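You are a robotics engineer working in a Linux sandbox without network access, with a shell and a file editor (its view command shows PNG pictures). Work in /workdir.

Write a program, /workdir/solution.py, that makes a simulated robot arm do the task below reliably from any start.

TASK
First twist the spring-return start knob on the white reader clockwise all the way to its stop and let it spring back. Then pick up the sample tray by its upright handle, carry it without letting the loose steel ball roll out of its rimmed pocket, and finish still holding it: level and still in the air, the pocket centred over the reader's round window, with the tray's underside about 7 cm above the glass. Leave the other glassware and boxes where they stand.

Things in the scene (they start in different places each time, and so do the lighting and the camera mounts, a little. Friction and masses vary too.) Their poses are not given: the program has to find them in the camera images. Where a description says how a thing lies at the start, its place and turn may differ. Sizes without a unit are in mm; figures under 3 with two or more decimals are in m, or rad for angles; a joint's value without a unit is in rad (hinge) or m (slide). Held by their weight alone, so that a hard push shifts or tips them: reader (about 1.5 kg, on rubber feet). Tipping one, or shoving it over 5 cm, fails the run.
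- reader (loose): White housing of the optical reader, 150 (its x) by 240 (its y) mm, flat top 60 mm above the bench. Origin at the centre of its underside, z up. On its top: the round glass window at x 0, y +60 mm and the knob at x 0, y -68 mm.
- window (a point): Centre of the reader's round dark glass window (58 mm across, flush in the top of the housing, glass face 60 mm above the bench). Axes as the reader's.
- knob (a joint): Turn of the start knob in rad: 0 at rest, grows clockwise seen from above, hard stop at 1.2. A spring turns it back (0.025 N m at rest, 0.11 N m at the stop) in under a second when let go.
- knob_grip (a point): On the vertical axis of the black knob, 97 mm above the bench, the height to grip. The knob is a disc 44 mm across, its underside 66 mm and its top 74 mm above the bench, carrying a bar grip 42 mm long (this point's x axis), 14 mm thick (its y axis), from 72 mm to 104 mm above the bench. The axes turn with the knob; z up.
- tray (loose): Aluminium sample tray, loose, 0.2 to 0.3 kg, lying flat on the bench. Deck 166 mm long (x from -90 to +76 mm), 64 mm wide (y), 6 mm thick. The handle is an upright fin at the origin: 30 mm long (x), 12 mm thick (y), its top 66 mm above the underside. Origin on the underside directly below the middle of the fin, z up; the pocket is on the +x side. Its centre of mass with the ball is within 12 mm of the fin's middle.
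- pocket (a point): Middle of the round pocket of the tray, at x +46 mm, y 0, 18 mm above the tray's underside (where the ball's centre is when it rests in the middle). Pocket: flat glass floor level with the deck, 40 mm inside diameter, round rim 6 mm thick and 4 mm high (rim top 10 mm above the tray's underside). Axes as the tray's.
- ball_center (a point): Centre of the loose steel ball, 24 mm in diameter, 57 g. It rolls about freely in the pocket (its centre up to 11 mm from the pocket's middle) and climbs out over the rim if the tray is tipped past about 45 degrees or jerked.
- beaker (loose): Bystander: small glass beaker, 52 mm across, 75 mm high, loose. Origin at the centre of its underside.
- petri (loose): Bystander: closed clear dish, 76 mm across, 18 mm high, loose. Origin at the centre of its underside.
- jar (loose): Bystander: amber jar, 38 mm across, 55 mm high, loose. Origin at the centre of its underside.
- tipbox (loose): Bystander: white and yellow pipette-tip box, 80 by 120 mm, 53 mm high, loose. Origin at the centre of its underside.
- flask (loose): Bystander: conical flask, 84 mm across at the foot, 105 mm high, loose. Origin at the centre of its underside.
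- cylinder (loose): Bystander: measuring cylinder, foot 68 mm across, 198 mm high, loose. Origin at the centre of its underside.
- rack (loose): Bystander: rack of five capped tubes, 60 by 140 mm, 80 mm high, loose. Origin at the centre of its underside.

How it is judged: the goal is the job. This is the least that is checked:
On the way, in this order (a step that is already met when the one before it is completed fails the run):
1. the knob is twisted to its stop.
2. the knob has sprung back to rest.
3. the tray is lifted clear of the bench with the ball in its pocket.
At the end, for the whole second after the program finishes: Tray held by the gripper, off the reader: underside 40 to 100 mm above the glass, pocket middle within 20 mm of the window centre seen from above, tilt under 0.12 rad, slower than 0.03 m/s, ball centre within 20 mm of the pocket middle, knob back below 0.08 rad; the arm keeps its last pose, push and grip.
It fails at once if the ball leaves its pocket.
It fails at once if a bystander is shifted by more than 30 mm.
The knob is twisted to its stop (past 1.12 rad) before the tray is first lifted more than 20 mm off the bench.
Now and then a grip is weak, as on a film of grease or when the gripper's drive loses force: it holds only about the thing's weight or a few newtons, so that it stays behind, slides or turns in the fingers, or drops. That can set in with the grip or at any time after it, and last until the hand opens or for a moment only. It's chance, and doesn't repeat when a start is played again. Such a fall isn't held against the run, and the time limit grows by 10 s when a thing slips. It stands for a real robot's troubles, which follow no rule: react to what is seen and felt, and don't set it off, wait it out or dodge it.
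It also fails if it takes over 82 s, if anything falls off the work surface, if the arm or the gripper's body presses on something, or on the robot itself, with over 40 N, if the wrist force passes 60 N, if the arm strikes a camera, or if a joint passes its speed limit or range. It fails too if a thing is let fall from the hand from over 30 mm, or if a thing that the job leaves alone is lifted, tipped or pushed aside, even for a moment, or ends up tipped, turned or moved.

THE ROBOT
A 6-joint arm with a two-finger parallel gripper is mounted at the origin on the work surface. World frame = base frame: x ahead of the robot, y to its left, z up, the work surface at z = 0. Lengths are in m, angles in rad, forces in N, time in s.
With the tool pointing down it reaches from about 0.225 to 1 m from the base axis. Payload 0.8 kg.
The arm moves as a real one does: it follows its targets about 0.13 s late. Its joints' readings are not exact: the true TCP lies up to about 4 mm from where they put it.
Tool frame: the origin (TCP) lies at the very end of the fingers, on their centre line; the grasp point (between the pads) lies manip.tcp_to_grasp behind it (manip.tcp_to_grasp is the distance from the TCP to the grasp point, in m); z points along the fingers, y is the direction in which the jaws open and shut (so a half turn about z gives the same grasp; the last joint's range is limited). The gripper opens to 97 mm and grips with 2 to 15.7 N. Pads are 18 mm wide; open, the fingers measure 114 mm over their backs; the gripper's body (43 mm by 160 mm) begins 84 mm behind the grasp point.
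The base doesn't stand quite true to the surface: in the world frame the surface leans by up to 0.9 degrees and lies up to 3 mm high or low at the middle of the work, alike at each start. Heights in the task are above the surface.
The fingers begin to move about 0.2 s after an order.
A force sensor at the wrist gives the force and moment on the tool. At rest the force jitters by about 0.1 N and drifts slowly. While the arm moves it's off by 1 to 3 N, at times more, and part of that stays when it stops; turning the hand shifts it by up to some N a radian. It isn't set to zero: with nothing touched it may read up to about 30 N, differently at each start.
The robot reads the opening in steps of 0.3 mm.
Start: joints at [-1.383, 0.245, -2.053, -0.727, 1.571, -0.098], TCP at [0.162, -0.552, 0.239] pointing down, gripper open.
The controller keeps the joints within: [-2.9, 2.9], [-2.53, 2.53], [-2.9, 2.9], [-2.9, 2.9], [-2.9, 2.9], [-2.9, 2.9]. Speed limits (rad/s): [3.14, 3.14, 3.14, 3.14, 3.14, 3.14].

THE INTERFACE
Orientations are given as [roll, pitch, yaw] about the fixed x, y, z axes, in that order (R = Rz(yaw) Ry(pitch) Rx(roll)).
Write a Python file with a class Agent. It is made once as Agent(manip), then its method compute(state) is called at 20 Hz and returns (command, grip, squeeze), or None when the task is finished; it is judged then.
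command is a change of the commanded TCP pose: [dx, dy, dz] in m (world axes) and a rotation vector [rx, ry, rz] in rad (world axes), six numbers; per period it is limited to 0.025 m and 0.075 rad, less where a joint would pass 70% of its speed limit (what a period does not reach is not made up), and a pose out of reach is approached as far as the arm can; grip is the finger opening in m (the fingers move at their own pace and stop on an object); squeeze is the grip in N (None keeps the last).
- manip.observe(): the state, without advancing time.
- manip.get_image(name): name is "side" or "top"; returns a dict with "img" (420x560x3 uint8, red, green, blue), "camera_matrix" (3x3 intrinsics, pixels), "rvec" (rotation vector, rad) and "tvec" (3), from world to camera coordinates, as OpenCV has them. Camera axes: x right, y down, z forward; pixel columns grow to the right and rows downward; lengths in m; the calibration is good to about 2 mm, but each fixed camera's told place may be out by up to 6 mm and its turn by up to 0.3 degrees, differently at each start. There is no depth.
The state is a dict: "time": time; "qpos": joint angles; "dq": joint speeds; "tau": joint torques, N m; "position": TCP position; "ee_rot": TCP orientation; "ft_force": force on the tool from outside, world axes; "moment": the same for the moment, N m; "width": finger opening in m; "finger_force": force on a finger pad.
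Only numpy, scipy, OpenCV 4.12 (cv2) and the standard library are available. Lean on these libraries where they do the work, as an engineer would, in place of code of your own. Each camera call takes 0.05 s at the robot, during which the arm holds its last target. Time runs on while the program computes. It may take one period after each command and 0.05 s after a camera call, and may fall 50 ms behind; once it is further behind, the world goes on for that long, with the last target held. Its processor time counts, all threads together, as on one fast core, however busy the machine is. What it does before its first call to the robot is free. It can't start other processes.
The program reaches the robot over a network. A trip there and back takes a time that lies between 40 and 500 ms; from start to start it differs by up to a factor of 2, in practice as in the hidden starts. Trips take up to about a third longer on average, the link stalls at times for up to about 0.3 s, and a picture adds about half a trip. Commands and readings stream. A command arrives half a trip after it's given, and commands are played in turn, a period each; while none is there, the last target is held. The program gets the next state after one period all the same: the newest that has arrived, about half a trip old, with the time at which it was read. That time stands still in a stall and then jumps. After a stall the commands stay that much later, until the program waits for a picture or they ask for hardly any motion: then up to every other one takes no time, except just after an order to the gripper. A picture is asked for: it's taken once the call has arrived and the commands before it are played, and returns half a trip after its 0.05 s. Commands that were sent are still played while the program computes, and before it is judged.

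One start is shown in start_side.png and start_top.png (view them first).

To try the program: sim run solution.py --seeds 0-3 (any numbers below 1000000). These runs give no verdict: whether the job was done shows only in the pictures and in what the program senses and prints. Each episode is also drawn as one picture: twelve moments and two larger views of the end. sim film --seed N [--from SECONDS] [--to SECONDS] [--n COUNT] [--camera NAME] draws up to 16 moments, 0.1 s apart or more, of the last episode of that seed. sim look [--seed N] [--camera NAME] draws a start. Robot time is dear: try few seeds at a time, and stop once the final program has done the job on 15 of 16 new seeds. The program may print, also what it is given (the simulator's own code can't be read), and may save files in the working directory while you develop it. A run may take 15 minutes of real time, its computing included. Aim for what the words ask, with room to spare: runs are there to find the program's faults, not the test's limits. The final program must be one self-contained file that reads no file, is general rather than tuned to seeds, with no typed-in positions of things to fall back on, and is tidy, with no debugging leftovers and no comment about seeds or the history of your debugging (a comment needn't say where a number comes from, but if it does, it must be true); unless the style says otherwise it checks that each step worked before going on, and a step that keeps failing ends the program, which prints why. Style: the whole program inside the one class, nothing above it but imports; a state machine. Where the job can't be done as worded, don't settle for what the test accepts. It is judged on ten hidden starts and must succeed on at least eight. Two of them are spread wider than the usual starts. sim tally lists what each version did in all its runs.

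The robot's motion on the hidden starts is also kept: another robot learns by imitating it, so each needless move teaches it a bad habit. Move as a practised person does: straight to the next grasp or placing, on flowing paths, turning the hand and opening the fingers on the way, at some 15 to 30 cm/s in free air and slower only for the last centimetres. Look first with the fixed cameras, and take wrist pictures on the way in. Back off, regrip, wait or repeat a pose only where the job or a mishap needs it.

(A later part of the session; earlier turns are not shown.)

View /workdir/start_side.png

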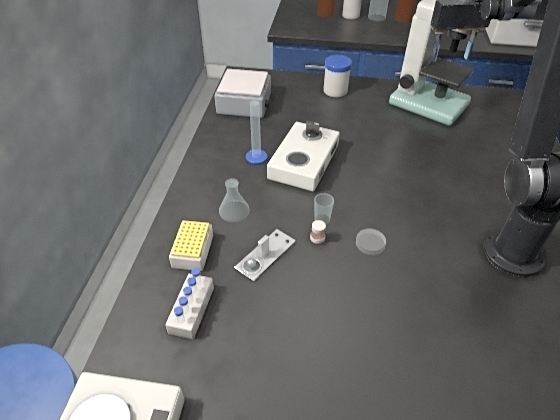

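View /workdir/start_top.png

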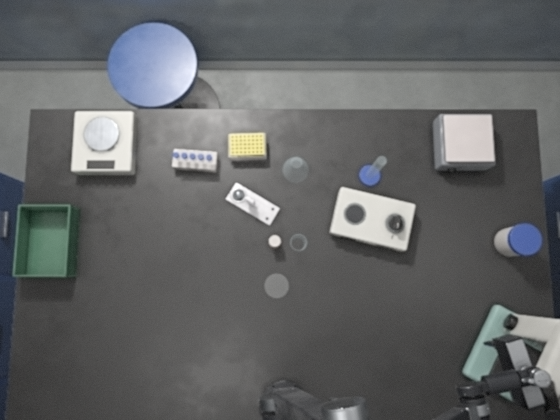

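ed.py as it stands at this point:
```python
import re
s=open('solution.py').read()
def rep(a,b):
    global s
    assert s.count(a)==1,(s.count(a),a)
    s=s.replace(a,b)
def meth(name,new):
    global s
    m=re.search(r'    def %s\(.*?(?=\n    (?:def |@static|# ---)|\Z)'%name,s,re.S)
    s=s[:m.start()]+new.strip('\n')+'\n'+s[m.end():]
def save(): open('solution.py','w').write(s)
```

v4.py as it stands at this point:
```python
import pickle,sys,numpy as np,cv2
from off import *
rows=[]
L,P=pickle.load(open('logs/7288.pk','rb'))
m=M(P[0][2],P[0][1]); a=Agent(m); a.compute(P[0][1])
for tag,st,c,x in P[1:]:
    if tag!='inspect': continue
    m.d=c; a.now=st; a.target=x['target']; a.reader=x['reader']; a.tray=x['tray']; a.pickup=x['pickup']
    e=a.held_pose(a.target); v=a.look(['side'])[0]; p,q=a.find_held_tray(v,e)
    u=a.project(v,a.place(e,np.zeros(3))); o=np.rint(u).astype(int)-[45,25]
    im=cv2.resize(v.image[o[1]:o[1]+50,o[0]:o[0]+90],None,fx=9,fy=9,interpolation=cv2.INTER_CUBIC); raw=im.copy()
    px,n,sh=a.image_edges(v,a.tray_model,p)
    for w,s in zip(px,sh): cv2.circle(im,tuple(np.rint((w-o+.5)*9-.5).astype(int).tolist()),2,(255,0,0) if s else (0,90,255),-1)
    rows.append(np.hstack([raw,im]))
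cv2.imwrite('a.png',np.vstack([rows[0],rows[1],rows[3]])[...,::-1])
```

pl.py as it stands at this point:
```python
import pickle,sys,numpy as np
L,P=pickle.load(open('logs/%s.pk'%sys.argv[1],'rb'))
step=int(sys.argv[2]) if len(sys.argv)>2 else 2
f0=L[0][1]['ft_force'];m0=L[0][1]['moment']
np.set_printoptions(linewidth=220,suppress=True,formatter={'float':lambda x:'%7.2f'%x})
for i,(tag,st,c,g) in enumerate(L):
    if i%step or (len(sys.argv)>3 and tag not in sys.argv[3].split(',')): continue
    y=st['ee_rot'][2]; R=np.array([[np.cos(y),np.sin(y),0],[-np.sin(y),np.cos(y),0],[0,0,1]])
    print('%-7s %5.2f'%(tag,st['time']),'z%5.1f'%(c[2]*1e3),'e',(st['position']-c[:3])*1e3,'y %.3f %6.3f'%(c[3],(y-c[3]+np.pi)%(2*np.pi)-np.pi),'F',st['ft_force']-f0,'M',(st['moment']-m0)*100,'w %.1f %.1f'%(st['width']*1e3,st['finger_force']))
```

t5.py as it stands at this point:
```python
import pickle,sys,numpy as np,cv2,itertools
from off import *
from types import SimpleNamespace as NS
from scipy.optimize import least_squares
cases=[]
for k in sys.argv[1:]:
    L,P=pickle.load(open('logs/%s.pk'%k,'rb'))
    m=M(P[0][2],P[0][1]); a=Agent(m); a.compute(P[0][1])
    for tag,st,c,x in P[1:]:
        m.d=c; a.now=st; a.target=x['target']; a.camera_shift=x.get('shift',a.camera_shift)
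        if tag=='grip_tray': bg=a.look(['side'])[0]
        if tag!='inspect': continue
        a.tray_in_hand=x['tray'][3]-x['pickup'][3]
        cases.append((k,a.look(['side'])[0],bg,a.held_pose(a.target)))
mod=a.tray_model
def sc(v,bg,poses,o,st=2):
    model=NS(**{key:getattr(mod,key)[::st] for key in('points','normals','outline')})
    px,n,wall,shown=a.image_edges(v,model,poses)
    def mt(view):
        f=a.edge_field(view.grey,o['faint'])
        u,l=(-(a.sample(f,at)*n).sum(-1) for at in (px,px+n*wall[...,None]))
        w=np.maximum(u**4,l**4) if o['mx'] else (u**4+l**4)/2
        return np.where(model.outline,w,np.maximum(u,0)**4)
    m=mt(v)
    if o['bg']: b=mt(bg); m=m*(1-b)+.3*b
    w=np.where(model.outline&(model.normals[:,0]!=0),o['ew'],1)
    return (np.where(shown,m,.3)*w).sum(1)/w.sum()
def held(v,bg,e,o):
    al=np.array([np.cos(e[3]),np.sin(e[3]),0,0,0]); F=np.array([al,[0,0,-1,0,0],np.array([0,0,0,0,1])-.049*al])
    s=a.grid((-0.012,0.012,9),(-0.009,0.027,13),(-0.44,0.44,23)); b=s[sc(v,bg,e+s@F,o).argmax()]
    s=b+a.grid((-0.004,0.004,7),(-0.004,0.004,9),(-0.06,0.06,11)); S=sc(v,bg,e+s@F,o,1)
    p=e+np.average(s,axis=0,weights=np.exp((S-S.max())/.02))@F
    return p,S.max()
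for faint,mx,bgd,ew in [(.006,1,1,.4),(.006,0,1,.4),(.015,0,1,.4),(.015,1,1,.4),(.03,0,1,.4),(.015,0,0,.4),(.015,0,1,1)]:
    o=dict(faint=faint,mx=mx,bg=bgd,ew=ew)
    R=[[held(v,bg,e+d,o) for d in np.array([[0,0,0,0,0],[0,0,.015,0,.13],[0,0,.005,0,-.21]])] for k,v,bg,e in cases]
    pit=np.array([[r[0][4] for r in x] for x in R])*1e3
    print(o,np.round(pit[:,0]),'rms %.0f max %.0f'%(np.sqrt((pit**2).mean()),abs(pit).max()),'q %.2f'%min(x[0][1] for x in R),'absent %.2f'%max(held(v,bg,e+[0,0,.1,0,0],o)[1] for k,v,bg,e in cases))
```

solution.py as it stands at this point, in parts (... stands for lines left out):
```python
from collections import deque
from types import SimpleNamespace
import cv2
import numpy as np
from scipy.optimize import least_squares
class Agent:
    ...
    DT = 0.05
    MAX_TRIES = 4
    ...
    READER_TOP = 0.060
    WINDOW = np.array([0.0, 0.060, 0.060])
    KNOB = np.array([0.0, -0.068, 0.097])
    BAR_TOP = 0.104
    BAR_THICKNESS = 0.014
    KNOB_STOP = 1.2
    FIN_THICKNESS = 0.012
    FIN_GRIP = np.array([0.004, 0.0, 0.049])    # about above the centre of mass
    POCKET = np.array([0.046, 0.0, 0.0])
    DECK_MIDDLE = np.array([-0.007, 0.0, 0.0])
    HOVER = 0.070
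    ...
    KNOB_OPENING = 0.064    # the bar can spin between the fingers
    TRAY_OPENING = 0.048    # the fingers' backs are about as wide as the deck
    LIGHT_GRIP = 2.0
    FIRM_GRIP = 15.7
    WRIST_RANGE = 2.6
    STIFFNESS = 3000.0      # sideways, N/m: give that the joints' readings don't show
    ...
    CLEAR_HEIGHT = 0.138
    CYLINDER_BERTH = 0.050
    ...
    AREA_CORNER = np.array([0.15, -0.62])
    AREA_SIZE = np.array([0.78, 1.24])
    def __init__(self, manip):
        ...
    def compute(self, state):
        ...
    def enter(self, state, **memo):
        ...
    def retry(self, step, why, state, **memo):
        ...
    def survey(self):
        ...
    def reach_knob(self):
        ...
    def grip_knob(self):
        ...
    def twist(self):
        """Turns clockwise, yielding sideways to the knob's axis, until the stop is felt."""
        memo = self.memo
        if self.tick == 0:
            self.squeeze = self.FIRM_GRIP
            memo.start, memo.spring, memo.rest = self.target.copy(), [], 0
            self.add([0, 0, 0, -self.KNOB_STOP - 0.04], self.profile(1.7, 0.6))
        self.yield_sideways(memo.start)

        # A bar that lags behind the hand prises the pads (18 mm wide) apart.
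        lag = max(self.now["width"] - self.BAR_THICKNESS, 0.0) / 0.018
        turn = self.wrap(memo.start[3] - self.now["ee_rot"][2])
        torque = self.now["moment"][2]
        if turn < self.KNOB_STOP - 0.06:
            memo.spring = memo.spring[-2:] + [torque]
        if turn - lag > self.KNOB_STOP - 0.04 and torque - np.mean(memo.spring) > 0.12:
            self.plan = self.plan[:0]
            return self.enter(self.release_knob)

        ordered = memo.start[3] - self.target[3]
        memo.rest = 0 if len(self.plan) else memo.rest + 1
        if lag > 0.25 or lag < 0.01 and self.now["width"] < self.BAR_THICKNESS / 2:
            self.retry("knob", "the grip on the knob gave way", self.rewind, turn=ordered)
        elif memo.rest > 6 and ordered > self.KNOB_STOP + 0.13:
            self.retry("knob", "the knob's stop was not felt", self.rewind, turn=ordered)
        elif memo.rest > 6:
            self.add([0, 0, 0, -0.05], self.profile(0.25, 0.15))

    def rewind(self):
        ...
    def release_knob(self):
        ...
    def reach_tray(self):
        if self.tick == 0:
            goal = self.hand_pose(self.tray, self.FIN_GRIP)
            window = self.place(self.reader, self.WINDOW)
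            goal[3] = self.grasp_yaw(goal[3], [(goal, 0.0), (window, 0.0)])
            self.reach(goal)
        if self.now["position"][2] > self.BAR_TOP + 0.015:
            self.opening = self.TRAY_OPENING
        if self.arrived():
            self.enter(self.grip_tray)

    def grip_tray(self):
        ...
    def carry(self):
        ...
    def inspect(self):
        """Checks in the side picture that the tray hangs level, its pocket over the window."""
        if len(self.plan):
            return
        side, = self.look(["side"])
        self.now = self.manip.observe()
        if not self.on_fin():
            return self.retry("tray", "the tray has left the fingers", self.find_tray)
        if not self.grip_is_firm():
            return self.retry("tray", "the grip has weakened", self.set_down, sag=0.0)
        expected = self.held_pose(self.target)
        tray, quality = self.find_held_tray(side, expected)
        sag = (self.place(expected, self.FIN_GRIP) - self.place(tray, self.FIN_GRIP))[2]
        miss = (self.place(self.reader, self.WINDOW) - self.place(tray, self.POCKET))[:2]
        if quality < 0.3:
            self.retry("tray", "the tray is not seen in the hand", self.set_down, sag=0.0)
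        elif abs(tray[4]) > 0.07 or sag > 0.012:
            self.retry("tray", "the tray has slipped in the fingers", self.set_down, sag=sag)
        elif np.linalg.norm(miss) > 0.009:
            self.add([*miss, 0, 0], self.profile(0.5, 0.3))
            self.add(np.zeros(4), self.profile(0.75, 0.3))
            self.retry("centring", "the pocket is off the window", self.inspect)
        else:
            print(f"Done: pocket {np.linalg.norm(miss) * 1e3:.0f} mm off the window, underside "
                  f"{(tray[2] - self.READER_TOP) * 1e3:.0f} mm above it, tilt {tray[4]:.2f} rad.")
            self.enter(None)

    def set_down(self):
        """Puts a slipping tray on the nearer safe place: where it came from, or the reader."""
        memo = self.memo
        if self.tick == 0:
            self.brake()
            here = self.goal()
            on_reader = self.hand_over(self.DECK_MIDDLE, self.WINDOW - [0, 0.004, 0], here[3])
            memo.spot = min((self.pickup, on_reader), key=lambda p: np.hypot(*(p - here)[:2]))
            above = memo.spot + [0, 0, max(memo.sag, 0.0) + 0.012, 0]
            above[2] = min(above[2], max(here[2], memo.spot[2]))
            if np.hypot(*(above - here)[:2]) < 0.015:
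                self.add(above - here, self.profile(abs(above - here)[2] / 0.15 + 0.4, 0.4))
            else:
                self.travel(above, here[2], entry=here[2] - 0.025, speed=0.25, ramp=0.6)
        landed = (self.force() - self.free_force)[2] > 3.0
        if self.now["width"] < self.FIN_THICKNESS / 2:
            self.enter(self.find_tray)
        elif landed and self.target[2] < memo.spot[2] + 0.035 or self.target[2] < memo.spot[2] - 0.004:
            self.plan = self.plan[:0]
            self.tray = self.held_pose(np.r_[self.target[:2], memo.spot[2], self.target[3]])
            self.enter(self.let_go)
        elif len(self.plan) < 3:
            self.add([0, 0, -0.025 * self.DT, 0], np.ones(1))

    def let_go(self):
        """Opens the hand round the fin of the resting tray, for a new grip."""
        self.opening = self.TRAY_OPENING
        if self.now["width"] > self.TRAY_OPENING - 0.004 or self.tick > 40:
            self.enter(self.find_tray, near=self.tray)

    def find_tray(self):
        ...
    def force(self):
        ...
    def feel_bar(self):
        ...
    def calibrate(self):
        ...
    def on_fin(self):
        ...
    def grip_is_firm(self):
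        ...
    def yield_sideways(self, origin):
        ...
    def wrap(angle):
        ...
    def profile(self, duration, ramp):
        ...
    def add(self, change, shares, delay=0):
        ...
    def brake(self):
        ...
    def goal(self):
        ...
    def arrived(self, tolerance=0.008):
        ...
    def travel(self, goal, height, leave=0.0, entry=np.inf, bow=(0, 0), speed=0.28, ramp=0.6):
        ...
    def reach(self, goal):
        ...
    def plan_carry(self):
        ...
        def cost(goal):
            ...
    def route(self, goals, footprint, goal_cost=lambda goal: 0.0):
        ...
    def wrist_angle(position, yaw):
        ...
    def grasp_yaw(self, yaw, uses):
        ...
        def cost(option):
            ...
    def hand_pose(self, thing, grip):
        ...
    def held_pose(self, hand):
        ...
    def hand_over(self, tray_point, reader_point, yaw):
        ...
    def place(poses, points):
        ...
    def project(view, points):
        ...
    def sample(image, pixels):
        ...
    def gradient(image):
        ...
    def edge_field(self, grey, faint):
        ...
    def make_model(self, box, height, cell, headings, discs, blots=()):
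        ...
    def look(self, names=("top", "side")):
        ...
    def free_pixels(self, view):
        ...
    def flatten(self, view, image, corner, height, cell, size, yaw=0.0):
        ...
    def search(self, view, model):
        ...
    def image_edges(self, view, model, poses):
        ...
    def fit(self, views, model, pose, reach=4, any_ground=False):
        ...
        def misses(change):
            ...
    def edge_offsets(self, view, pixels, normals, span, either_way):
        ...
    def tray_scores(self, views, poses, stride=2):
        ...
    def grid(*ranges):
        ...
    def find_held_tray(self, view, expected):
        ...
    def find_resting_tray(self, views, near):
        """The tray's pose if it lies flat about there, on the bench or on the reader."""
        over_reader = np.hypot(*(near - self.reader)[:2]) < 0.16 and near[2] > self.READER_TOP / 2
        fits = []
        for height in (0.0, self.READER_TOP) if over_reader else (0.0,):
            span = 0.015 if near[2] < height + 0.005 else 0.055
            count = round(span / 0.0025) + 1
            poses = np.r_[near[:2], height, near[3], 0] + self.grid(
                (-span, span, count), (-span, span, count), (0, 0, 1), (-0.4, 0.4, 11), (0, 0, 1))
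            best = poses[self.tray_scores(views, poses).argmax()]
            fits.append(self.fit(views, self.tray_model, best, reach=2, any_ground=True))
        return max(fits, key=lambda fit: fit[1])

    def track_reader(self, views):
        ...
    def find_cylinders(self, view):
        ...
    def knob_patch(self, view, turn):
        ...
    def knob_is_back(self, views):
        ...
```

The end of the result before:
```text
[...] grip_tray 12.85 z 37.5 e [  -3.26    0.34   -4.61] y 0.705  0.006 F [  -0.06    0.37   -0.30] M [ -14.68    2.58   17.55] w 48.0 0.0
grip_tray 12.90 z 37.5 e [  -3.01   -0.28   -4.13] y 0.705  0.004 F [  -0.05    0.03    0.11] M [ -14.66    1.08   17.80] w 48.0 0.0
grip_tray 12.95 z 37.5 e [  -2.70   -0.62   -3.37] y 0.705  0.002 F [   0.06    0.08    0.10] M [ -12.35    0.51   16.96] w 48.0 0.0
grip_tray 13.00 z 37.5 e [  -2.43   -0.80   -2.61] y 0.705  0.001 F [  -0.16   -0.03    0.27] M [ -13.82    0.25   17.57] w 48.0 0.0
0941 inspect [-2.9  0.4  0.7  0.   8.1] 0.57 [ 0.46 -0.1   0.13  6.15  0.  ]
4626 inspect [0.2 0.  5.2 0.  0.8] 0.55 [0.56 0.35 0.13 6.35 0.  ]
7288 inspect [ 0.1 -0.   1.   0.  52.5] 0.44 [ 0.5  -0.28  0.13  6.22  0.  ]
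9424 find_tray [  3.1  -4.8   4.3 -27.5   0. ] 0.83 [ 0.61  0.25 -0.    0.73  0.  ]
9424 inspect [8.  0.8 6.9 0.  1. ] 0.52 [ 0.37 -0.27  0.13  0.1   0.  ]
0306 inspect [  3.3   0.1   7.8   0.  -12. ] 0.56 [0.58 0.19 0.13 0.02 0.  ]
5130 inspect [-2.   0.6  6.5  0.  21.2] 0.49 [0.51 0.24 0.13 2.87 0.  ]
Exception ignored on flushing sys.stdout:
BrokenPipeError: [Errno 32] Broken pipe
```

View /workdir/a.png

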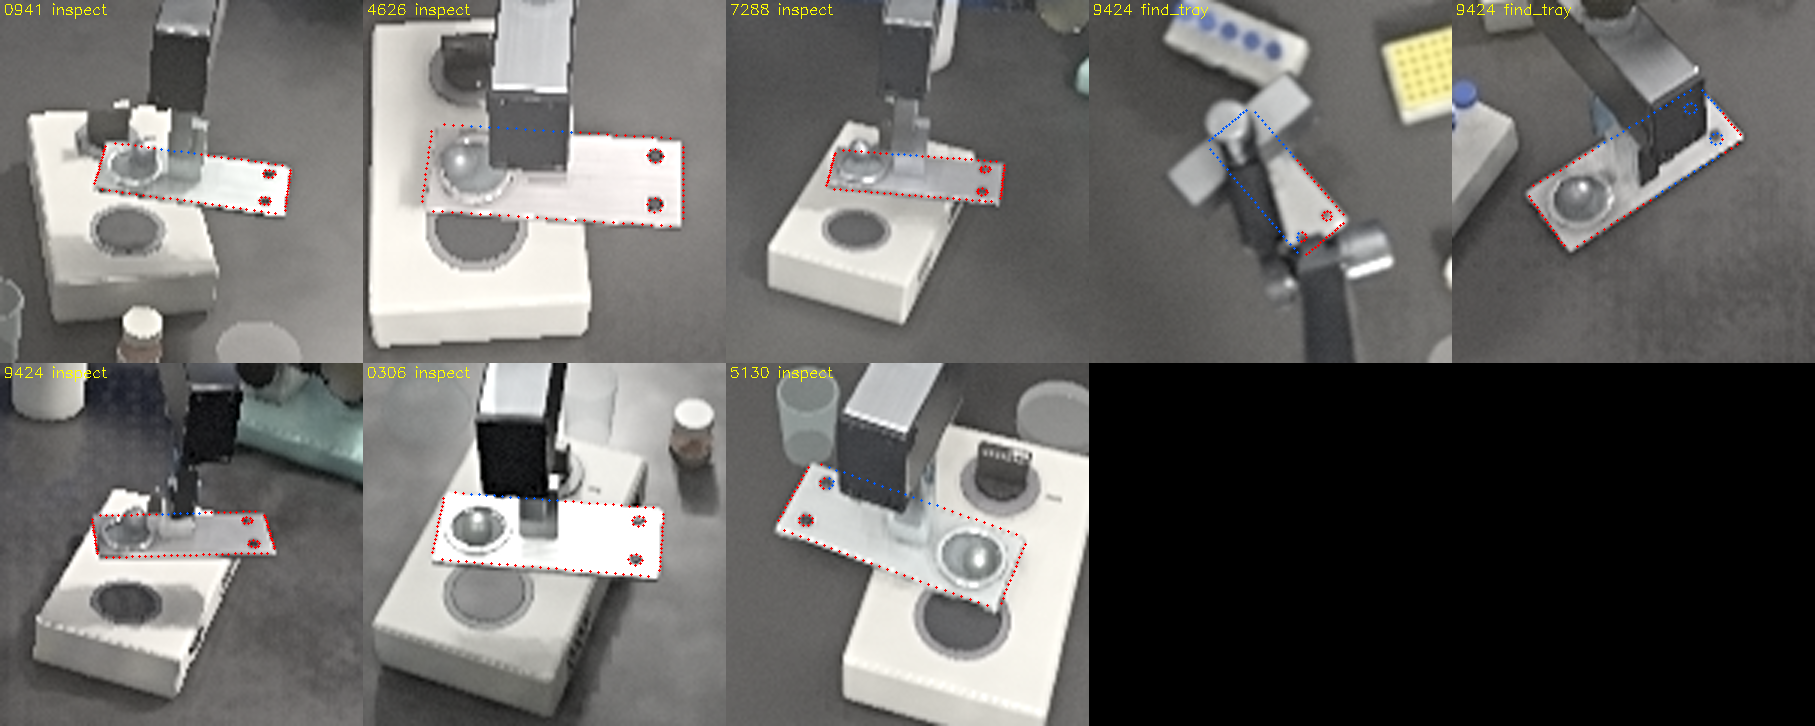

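```bash
cd /workdir; python3 t5.py 0941 4626 7288 9424 0306 5130 1207 7450 7523 3990; sed -i "s/px,n,sh=/px,n,_,sh=/; s/a.pickup=x\['pickup'\]/a.tray_in_hand=x['tray'][3]-x['pickup'][3]; a.camera_shift=x['shift']/; s/\[rows\[0\],rows\[1\],rows\[3\]\]/rows/" v4.py; python3 v4.py
```

View /workdir/a.png

```text
{'faint': 0.006, 'mx': 1, 'bg': 1, 'ew': 0.4} [  2.  11.  39.  -6.  -5. -18.  30. -20.  32.  -5.] rms 22 max 51 q 0.54 absent 0.33
{'faint': 0.006, 'mx': 0, 'bg': 1, 'ew': 0.4} [  9.   2.  53.   3.  -5.  19.   6. -16.  14.   9.] rms 25 max 88 q 0.49 absent 0.31
{'faint': 0.015, 'mx': 0, 'bg': 1, 'ew': 0.4} [  7.  -1.  53.   1.  -9.  22.   3. -16.  12.   7.] rms 24 max 91 q 0.36 absent 0.30
{'faint': 0.015, 'mx': 1, 'bg': 1, 'ew': 0.4} [  4.   6.  37. -17.  -8.  -0.  28. -20.  33.  -2.] rms 21 max 51 q 0.40 absent 0.31
{'faint': 0.03, 'mx': 0, 'bg': 1, 'ew': 0.4} [  5.  -3.  58. -18. -11.  25.   1. -19.   9.   3.] rms 40 max 173 q 0.24 absent 0.27
{'faint': 0.015, 'mx': 0, 'bg': 0, 'ew': 0.4} [  7.  -1.  53.   1. -12.  22.  -3. -16.  11.   6.] rms 24 max 90 q 0.36 absent 0.31
{'faint': 0.015, 'mx': 0, 'bg': 1, 'ew': 1} [  6.  -2.  53. -15.  -8.  24.   3. -15.   9.  14.] rms 20 max 53 q 0.40 absent 0.30
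```

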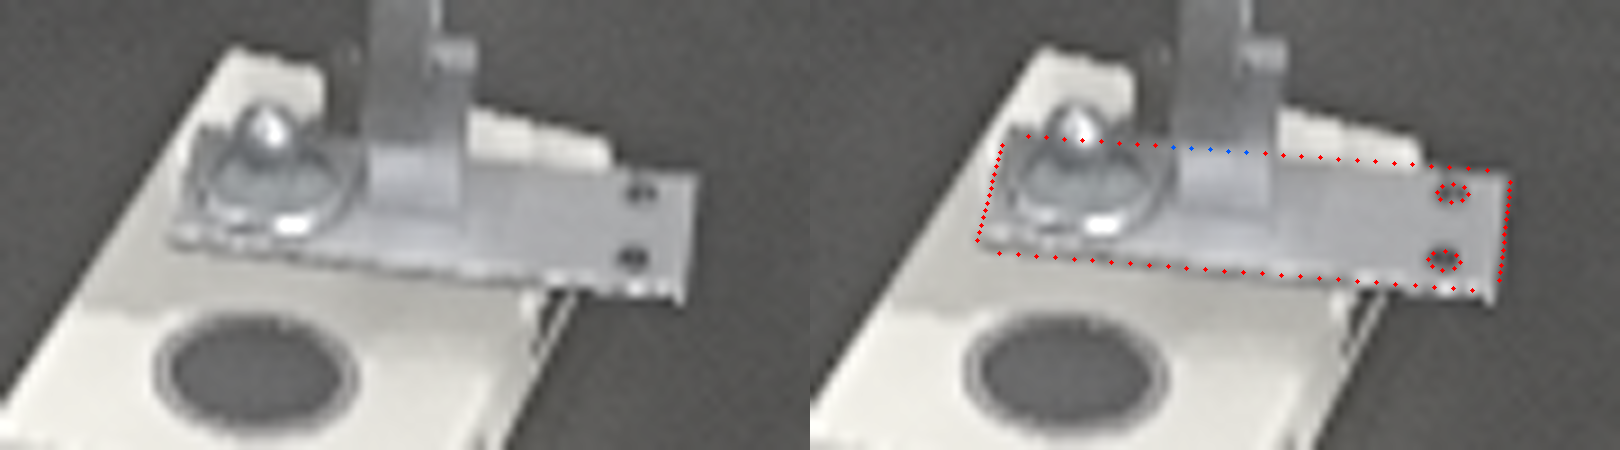

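```bash
cd /workdir; python3 - <<'E'
from ed import *
rep('''            self.squeeze = self.FIRM_GRIP
            memo.start, memo.spring''','''            memo.start, memo.spring''')
rep('''        self.yield_sideways(memo.start)
''','''        if self.tick == 5:      # by now the hand has come to the middle of the bar
            self.squeeze = self.FIRM_GRIP
        self.yield_sideways(memo.start)
''')
rep('''        if lag > 0.25 or lag < 0.01 and self.now["width"] < self.BAR_THICKNESS / 2:''','''        if turn > 0.25 and abs(self.now["width"] - self.BAR_THICKNESS) > 0.004:''')
rep("abs(tray[4]) > 0.07 ","abs(tray[4]) > 0.075 ")
meth('set_down','''
    def set_down(self):
        """Puts a slipping tray on the nearer safe place: where it came from, or the reader."""
        memo = self.memo
        if self.tick == 0:
            self.brake()
            here = self.goal()
            on_reader = self.hand_over(self.DECK_MIDDLE, self.REST_SPOT, here[3])
            memo.spot = min((self.pickup, on_reader), key=lambda p: np.hypot(*(p - here)[:2]))
            above = memo.spot + [0, 0, max(memo.sag, 0.0) + 0.010, 0]
            above[2] = min(above[2], max(here[2], memo.spot[2]))
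            if np.hypot(*(above - here)[:2]) < 0.015:
                self.add(above - here, self.profile(abs(above - here)[2] / 0.15 + 0.4, 0.4))
            else:
                self.travel(above, here[2], entry=here[2] - 0.020, speed=0.25)
        height = self.target[2] - memo.spot[2]
        pressing = (self.force() - self.free_force)[2] > 3.0
        if self.now["width"] < self.FIN_THICKNESS / 2:
            self.enter(self.find_tray)
        elif height < 0.0005 or height < 0.025 and pressing:
            self.plan = self.plan[:0]
            self.tray = self.held_pose(np.r_[self.target[:2], memo.spot[2:]])
            self.enter(self.let_go)
        elif len(self.plan) < 3:    # feel the way down
            self.add([0, 0, -0.025 * self.DT, 0], np.ones(1))
''')
rep("    KNOB = np","    REST_SPOT = np.array([0.0, 0.056, 0.058])   # for the deck's middle: clear of the knob\n    KNOB = np")
rep('''            goal[3] = self.grasp_yaw(goal[3], [(goal, 0.0), (window, 0.0)])
''','''            goal[3] = self.grasp_yaw(goal[3], [(goal, 0.0), (window, 0.0)])
            if np.all(abs(goal - self.target) < [0.005, 0.005, 0.003, 0.05]):   # still round the fin
                self.tray_in_hand = np.pi * round((self.tray[3] - goal[3]) / np.pi)
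                self.tray = self.held_pose(self.target)
                return self.enter(self.grip_tray)
''')
rep('''        over_reader = np.hypot(*(near - self.reader)[:2]) < 0.16 and near[2] > self.READER_TOP / 2
''','''        over_reader = np.hypot(*(near - self.reader)[:2]) < 0.16 and near[2] > self.READER_TOP / 2
''')
save()
E
cat > fault.py <<'E'

Logged=Agent
class Agent(Logged):
    # test harness only: fakes a weak grip until the hand opens
    weak=False; used=False; n=0
    def compute(s,st):
        if s.weak and HIDE and st['finger_force']>1: st=dict(st,finger_force=15.7)
        return super().compute(st)
    def hook(s,out):
        name=s.state.__name__
        if not s.used and name==WHEN[0] and (s.tick>=WHEN[1] if WHEN[1]>=0 else 0<len(s.plan)<-WHEN[1]): s.weak=s.used=True; print('  FAULT',s.now['time'])
        if s.weak and out[1]>.02: s.weak=False
        s.n+=s.weak
        if s.weak and s.n>DUR: s.weak=False
        return (out[0],.02 if s.weak and DROP else out[1],2.0) if s.weak else out
E
mk(){ (cat solution.py wrap.py fault.py; echo "WHEN=$2;HIDE=$3;DROP=$4;DUR=${5:-999}") > $1; }
mk f1.py "('twist',8)" 0 0; mk f2.py "('carry',0)" 1 0; mk f3.py "('carry',-25)" 1 0; mk f4.py "('carry',45)" 0 0
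for p in "f1 14" "f2 15" "f3 16" "f4 17"; do set -- $p; sim run $1.py --seeds $2 | grep -v -e 'knob \[' -e printed; done
```

```text
seed 14: ran (20.36 s, 0.92 s of it while the program computed)
  peaks (forces smoothed over 0.04 s; joint_speed as a share of its limit): {'wrist_N': 6.21, 'joint_speed': 0.48}
      FAULT 6.2
    7.2 s: the grip on the knob gave way; trying again.
      calib [1.1 0.1] [-0.2  1. ]
      held [ -0.6  -0.2   7.4   0.  -60.4] 0.56
    Done: pocket 0 mm off the window, underside 77 mm above it, tilt -0.06 rad.
    6968 reach_knob 0.0 | grip_knob 5.1 | twist 5.8 | rewind 7.2 | grip_knob 8.9 | twist 9.6 | release_knob 11.2 | reach_tray 11.6 | grip_tray 14.2 | carry 14.7 | end 18.8
seed 14 drawn, picture: /workdir/pics/film_37_14.png
1 run
seed 15: ran (21.79 s, 0.88 s of it while the program computed)
  peaks (forces smoothed over 0.04 s; joint_speed as a share of its limit): {'wrist_N': 15.26, 'joint_speed': 0.35}
      calib [ 7.9 -6.3] [-3.5  7.8]
      FAULT 10.4583
    14.7 s: the grip has weakened; trying again.
      resting [ 11.1  -5.3   2.  -34.9   0. ] 0.83
      held [ 0.6  0.2  6.5  0.  -2.6] 0.52
    Done: pocket 1 mm off the window, underside 77 mm above it, tilt -0.00 rad.
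    6200 reach_knob 0.0 | grip_knob 3.8 | twist 4.5 | release_knob 6.2 | reach_tray 6.5 | grip_tray 9.9 | carry 10.5 | set_down 14.6 | let_go 16.3 | reach_tray 16.8 | grip_tray 17.8 | carry 18.3 | end 20.3
seed 15 drawn, picture: /workdir/pics/film_38_15.png
1 run
seed 16: ran (22.38 s, 0.87 s of it while the program computed)
  peaks (forces smoothed over 0.04 s; joint_speed as a share of its limit): {'wrist_N': 16.74, 'joint_speed': 0.45}
      calib [3.2 7.8] [8.1 4.9]
      FAULT 14.175
    15.8 s: the grip has weakened; trying again.
      resting [  4.9  -1.2   2.  -20.2   0. ] 0.92
      held [ 6.2  0.6  8.8  0.  18.7] 0.61
    Done: pocket 6 mm off the window, underside 79 mm above it, tilt 0.02 rad.
    3594 reach_knob 0.0 | grip_knob 4.6 | twist 5.5 | release_knob 7.2 | reach_tray 7.5 | grip_tray 10.5 | carry 11.1 | set_down 15.7 | let_go 17.4 | grip_tray 18.0 | carry 19.0 | end 20.9
seed 16 drawn, picture: /workdir/pics/film_39_16.png
1 run
seed 17: ran (22.57 s, 1.05 s of it while the program computed)
  peaks (forces smoothed over 0.04 s; joint_speed as a share of its limit): {'wrist_N': 16.17, 'joint_speed': 0.38}
      calib [7.1 0. ] [0.7 6.9]
      FAULT 12.3
    12.5 s: the grip has weakened; trying again.
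      resting [ 6.5 -1.2  2.  -2.6  0. ] 0.73
      held [0.4 0.1 1.4 0.  0.7] 0.52
    Done: pocket 0 mm off the window, underside 71 mm above it, tilt 0.00 rad.
    3114 reach_knob 0.0 | grip_knob 3.6 | twist 4.3 | release_knob 6.1 | reach_tray 6.5 | grip_tray 9.5 | carry 10.1 | set_down 12.5 | let_go 14.1 | reach_tray 14.7 | grip_tray 18.5 | carry 19.1 | end 21.0
seed 17 drawn, picture: /workdir/pics/film_40_17.png
1 run
```

```bash
cd /workdir; sed -i "s/L,P=pickle.load(open('logs\/7288.pk','rb'))/L,P=pickle.load(open('logs\/%s.pk'%sys.argv[1],'rb'))/; s/\[45,25\]/[55,35]/; s/o\[1\]+50,o\[0\]:o\[0\]+90/o[1]+70,o[0]:o[0]+110/; s/fx=9,fy=9/fx=7,fy=7/; s/\*9-.5/*7-.5/" v4.py; python3 v4.py 6968; cp a.png b.png; python3 v4.py 3594; python3 -c "
import cv2,numpy as np,pickle
cv2.imwrite('a.png',np.vstack([cv2.imread('b.png'),cv2.imread('a.png')]))
from solution import Agent
for k in ('3114','6968','3594'):
  L,P=pickle.load(open('logs/%s.pk'%k,'rb'))
  last=None
  for n,st,t,g in L:
    if n!=last: print(k,n,np.round(t,3),round(st['qpos'][5],2),round(Agent.wrist_angle(t,t[3]),2))
    last=n
" | head -30
```

View /workdir/a.png

```text
3114 reach_knob [ 0.162 -0.551  0.238 -1.285] -0.1 -0.1
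3114 grip_knob [ 0.544 -0.212  0.086 -0.094] -0.37 -0.38
3114 twist [ 0.544 -0.212  0.086 -0.094] -0.38 -0.38
3114 release_knob [ 0.546 -0.207  0.086 -1.334] 0.86 0.87
3114 reach_tray [ 0.546 -0.207  0.086 -1.334] 0.87 0.87
3114 grip_tray [ 0.527  0.222  0.038 -1.672] 1.97 1.97
3114 carry [ 0.527  0.222  0.038 -1.672] 1.97 1.97
3114 set_down [ 0.522 -0.091  0.176 -2.851] 2.52 2.58
3114 let_go [ 0.572 -0.086  0.095 -2.88 ] 2.63 2.63
3114 reach_tray [ 0.572 -0.086  0.096 -2.88 ] 2.63 2.63
3114 grip_tray [ 0.579 -0.088  0.098  0.259] -0.48 -0.51
3114 carry [ 0.579 -0.088  0.098  0.259] -0.51 -0.51
3114 end [ 0.522 -0.096  0.168  0.259] -0.55 -0.54
6968 reach_knob [ 0.162 -0.551  0.238 -1.285] -0.1 -0.1
6968 grip_knob [0.644 0.134 0.085 0.255] -0.14 -0.15
6968 twist [0.644 0.134 0.085 0.255] -0.14 -0.15
6968 rewind [ 0.644  0.132  0.085 -0.919] 0.89 1.02
6968 grip_knob [0.644 0.132 0.085 0.255] -0.1 -0.15
6968 twist [0.644 0.132 0.085 0.255] -0.14 -0.15
6968 release_knob [ 0.645  0.138  0.085 -0.985] 1.09 1.1
6968 reach_tray [ 0.645  0.138  0.086 -0.985] 1.11 1.1
6968 grip_tray [ 0.586 -0.174  0.038  0.286] -0.67 -0.67
6968 carry [ 0.586 -0.174  0.038  0.286] -0.67 -0.67
6968 end [0.654 0.27  0.168 0.286] 0.03 0.01
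3594 reach_knob [ 0.162 -0.551  0.238 -1.285] -0.1 -0.1
3594 grip_knob [ 0.59   0.1    0.085 -0.108] 0.18 0.18
3594 twist [ 0.59   0.108  0.085 -0.108] 0.19 0.19
3594 release_knob [ 0.592  0.11   0.085 -1.348] 1.41 1.43
3594 reach_tray [ 0.592  0.11   0.086 -1.348] 1.44 1.43
3594 grip_tray [ 0.492 -0.317  0.038  0.103] -0.77 -0.78
```

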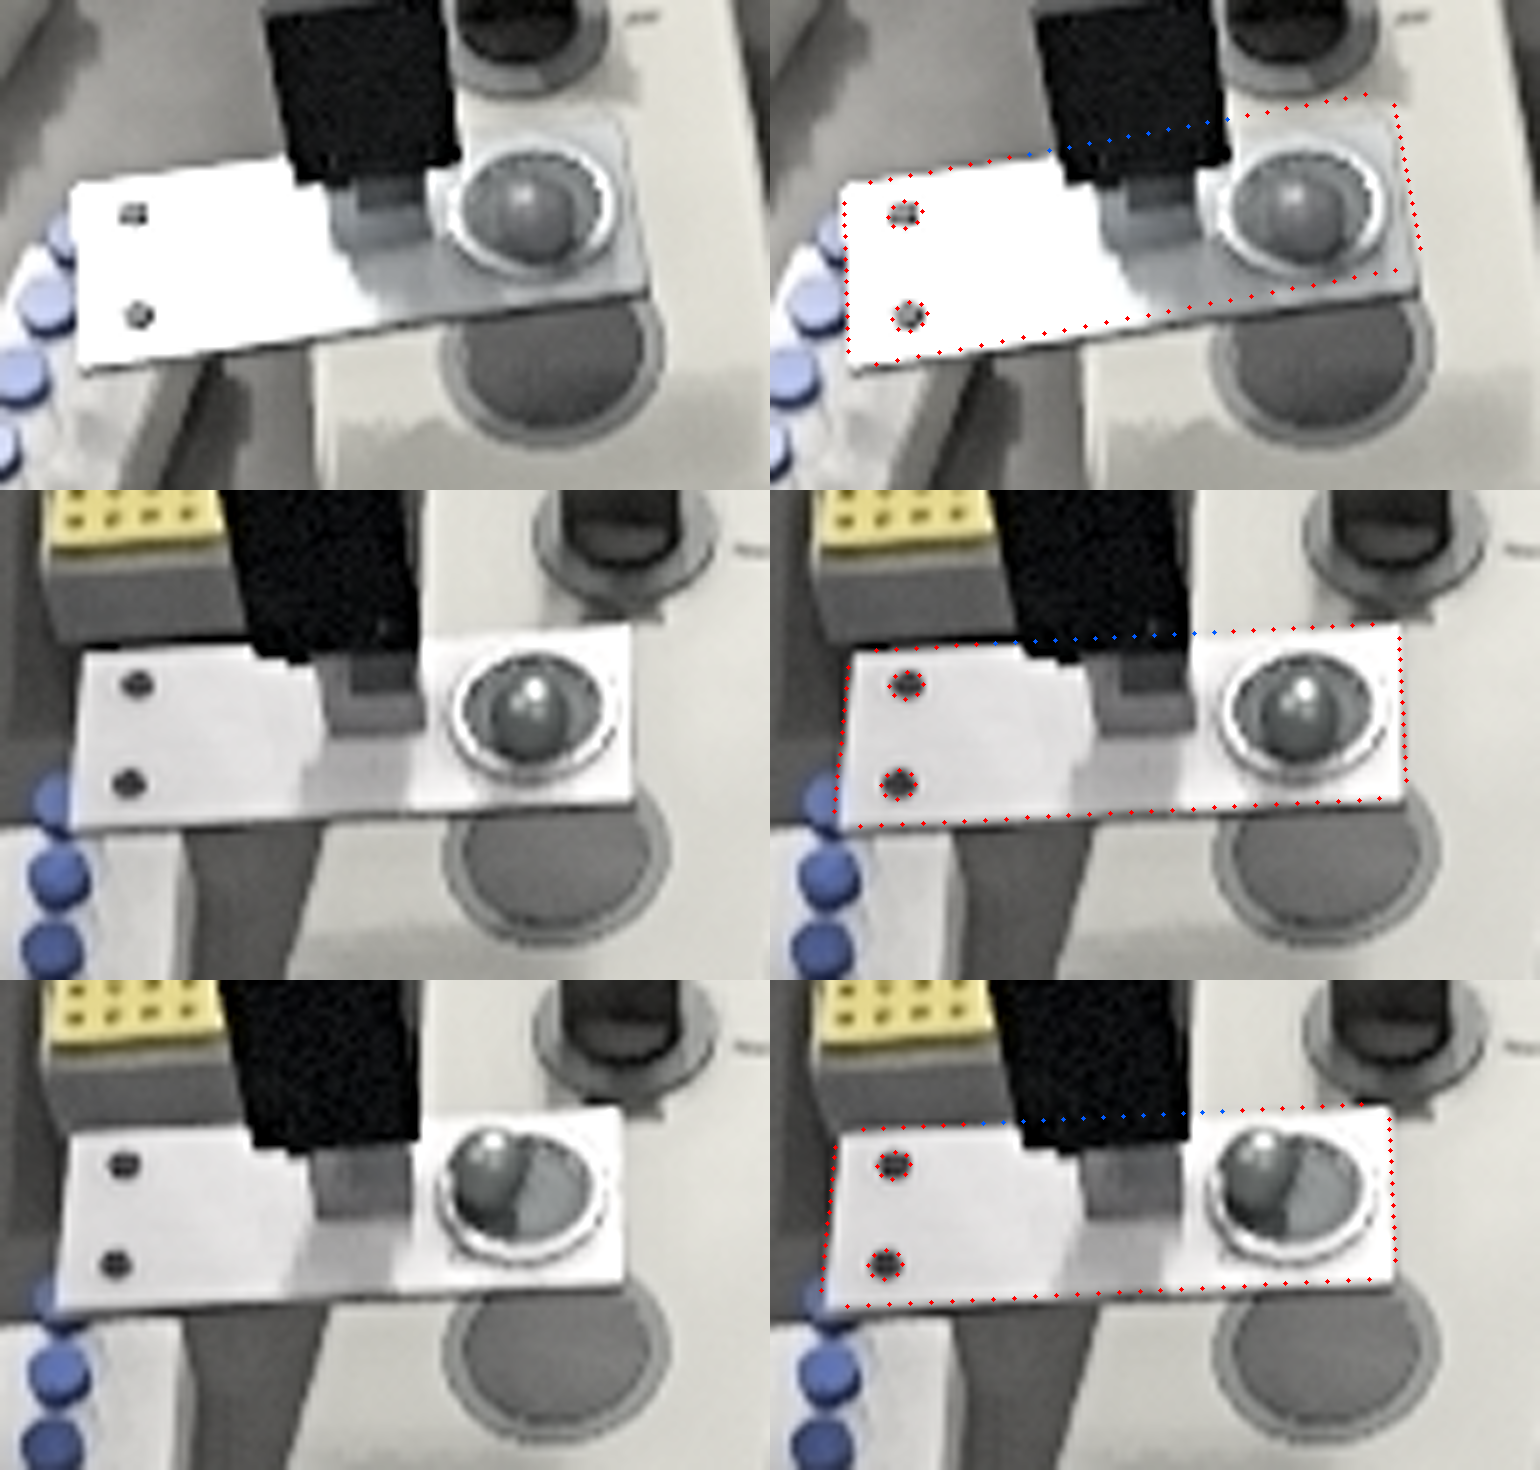

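```bash
cd /workdir; python3 - <<'E'
s=open('t5.py').read()
s=s[:s.index('mod=a.tray_model')]+'''
mod=a.tray_model
an=np.linspace(0,2*np.pi,24,endpoint=False)
pk=NS(points=np.r_[mod.points,np.c_[.046+.02*np.cos(an),.02*np.sin(an),0*an+.008]],normals=np.r_[mod.normals,np.c_[-np.cos(an),-np.sin(an),0*an]],outline=np.r_[mod.outline,an<-1])
def field(view,o):
    g=a.gradient(np.log(cv2.GaussianBlur(view.grey,(0,0),.8)+20)); m=np.linalg.norm(g,axis=2)
    loc=cv2.dilate(m,np.ones((o['k'],o['k'])))
    return g/(loc+o['faint'])[...,None]
def sc(v,f,poses,o,st=2):
    model=NS(**{key:getattr(pk if o['pk'] else mod,key)[::st] for key in('points','normals','outline')})
    px,n,wall,shown=a.image_edges(v,model,poses)
    u,l=(-(a.sample(f,at)*n).sum(-1) for at in (px,px+n*wall[...,None])); p=o['p']
    w=np.maximum(abs(u),abs(l))**p if o['mx'] else (abs(u)**p+abs(l)**p)/2
    m=np.where(model.outline,w,np.maximum(u,0)**p)
    w=np.where(model.outline&(model.normals[:,0]!=0),.4,1)
    return (np.where(shown,m,.3)*w).sum(1)/w.sum()
def held(v,bg,e,o):
    f=field(v,o)
    al=np.array([np.cos(e[3]),np.sin(e[3]),0,0,0]); F=np.array([al,[0,0,-1,0,0],np.array([0,0,0,0,1])-.049*al])
    s=a.grid((-0.014,0.014,9),(-0.012,0.027,14),(-0.44,0.44,23)); b=s[sc(v,f,e+s@F,o).argmax()]
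    s=b+a.grid((-0.004,0.004,7),(-0.004,0.004,9),(-0.06,0.06,11)); S=sc(v,f,e+s@F,o,1)
    p=e+np.average(s,axis=0,weights=np.exp((S-S.max())/.02))@F
    return p,S.max()
def run(o):
    def sw(e,dz,p): return e+[-.049*p*np.cos(e[3]),-.049*p*np.sin(e[3]),dz,0,p]
    R=[[held(v,bg,sw(e,*d),o) for d in [(0,0),(.015,.13),(.004,-.21)]] for k,v,bg,e in cases]
    pit=np.array([[r[0][4] for r in x] for x in R])*1e3
    print(o,np.round(pit[:,0]).astype(int).tolist(),'rms %.0f max %.0f'%(np.sqrt((pit**2).mean()),abs(pit).max()),'q %.2f'%min(x[0][1] for x in R),'absent %.2f'%max(held(v,bg,e+[0,0,.1,0,0],o)[1] for k,v,bg,e in cases),flush=True)
from multiprocessing import Pool
cv2.setNumThreads(0)
Pool(4).map(run,[dict(k=k,pk=pk_,p=p,mx=mx,faint=.009) for k,p in ((1,4),(3,2),(3,4),(5,2)) for pk_ in (0,1) for mx in (0,1)],1)
'''
open('t6.py','w').write(s)
E
OMP_NUM_THREADS=1 timeout 900 python3 t6.py 0941 4626 7288 9424 0306 5130 1207 7450 7523 3990 6968 6200 3594 3114 | sort
```

```text
{'k': 1, 'pk': 0, 'p': 4, 'mx': 0, 'faint': 0.009} [8, 1, 53, 1, -12, 21, 1, -15, 21, 10, -60, 201, -3, 16, 19, 1] rms 58 max 211 q 0.44 absent 0.35
{'k': 1, 'pk': 0, 'p': 4, 'mx': 1, 'faint': 0.009} [6, 9, 49, -15, -11, 23, 35, -18, 31, -5, -17, 122, -5, 25, 25, 1] rms 53 max 210 q 0.50 absent 0.37
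{'k': 1, 'pk': 1, 'p': 4, 'mx': 0, 'faint': 0.009} [-11, -7, 51, -19, -21, 15, -6, -21, 17, 6, 6, 110, -23, 10, 14, -24] rms 43 max 194 q 0.34 absent 0.38
{'k': 1, 'pk': 1, 'p': 4, 'mx': 1, 'faint': 0.009} [-13, 0, 29, -22, -21, 17, -10, -25, 23, -17, 7, 110, -23, 15, 15, -22] rms 43 max 193 q 0.39 absent 0.40
{'k': 3, 'pk': 0, 'p': 2, 'mx': 0, 'faint': 0.009} [1, 4, 52, -15, -2, 27, 7, -20, 23, 11, 2, 118, -19, 23, 19, -6] rms 35 max 123 q 0.40 absent 0.32
{'k': 3, 'pk': 0, 'p': 2, 'mx': 1, 'faint': 0.009} [-1, 5, 51, -17, -3, 27, -5, -23, 30, -3, 6, 116, -13, 23, 24, -3] rms 36 max 120 q 0.46 absent 0.34
{'k': 3, 'pk': 0, 'p': 4, 'mx': 0, 'faint': 0.009} [-2, 6, 57, -20, -1, 31, -4, -21, 27, 24, 5, 110, -22, 26, 20, 64] rms 38 max 127 q 0.24 absent 0.28
{'k': 3, 'pk': 0, 'p': 4, 'mx': 1, 'faint': 0.009} [-3, 4, 55, -21, -1, 43, -5, -25, 31, -2, 8, 215, -20, 24, 25, 0] rms 45 max 215 q 0.28 absent 0.29
{'k': 3, 'pk': 1, 'p': 2, 'mx': 0, 'faint': 0.009} [-17, -12, 17, -22, -19, 15, -6, -24, 16, -8, 10, 106, -23, 12, 13, -18] rms 31 max 107 q 0.33 absent 0.34
{'k': 3, 'pk': 1, 'p': 2, 'mx': 1, 'faint': 0.009} [-18, -5, 17, -23, -19, 17, -10, -27, 21, -14, 11, 107, -24, 14, 15, -18] rms 32 max 107 q 0.37 absent 0.35
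{'k': 3, 'pk': 1, 'p': 4, 'mx': 0, 'faint': 0.009} [-15, -2, 58, -24, -18, 16, -4, -26, 19, -12, 9, 104, -25, 11, 13, -14] rms 50 max 266 q 0.19 absent 0.27
{'k': 3, 'pk': 1, 'p': 4, 'mx': 1, 'faint': 0.009} [-16, -3, 57, -24, -18, 17, -6, -28, 22, -15, 10, 105, -24, 13, 17, -14] rms 51 max 268 q 0.22 absent 0.27
{'k': 5, 'pk': 0, 'p': 2, 'mx': 0, 'faint': 0.009} [2, 3, 56, -16, -10, 26, 4, -19, 23, 11, -4, 109, -19, 12, 16, -7] rms 44 max 201 q 0.33 absent 0.31
{'k': 5, 'pk': 0, 'p': 2, 'mx': 1, 'faint': 0.009} [-1, 4, 53, -19, -9, 25, -7, -23, 30, -2, 4, 215, -13, 20, 22, 13] rms 53 max 215 q 0.38 absent 0.33
{'k': 5, 'pk': 1, 'p': 2, 'mx': 0, 'faint': 0.009} [-15, -10, 14, -23, -21, 14, -4, -23, 17, -8, 8, 105, -23, 9, 12, -16] rms 42 max 199 q 0.27 absent 0.32
{'k': 5, 'pk': 1, 'p': 2, 'mx': 1, 'faint': 0.009} [-16, -5, 15, -25, -21, 15, -7, -26, 21, -14, 10, 106, -23, 12, 15, -16] rms 31 max 107 q 0.31 absent 0.33
```

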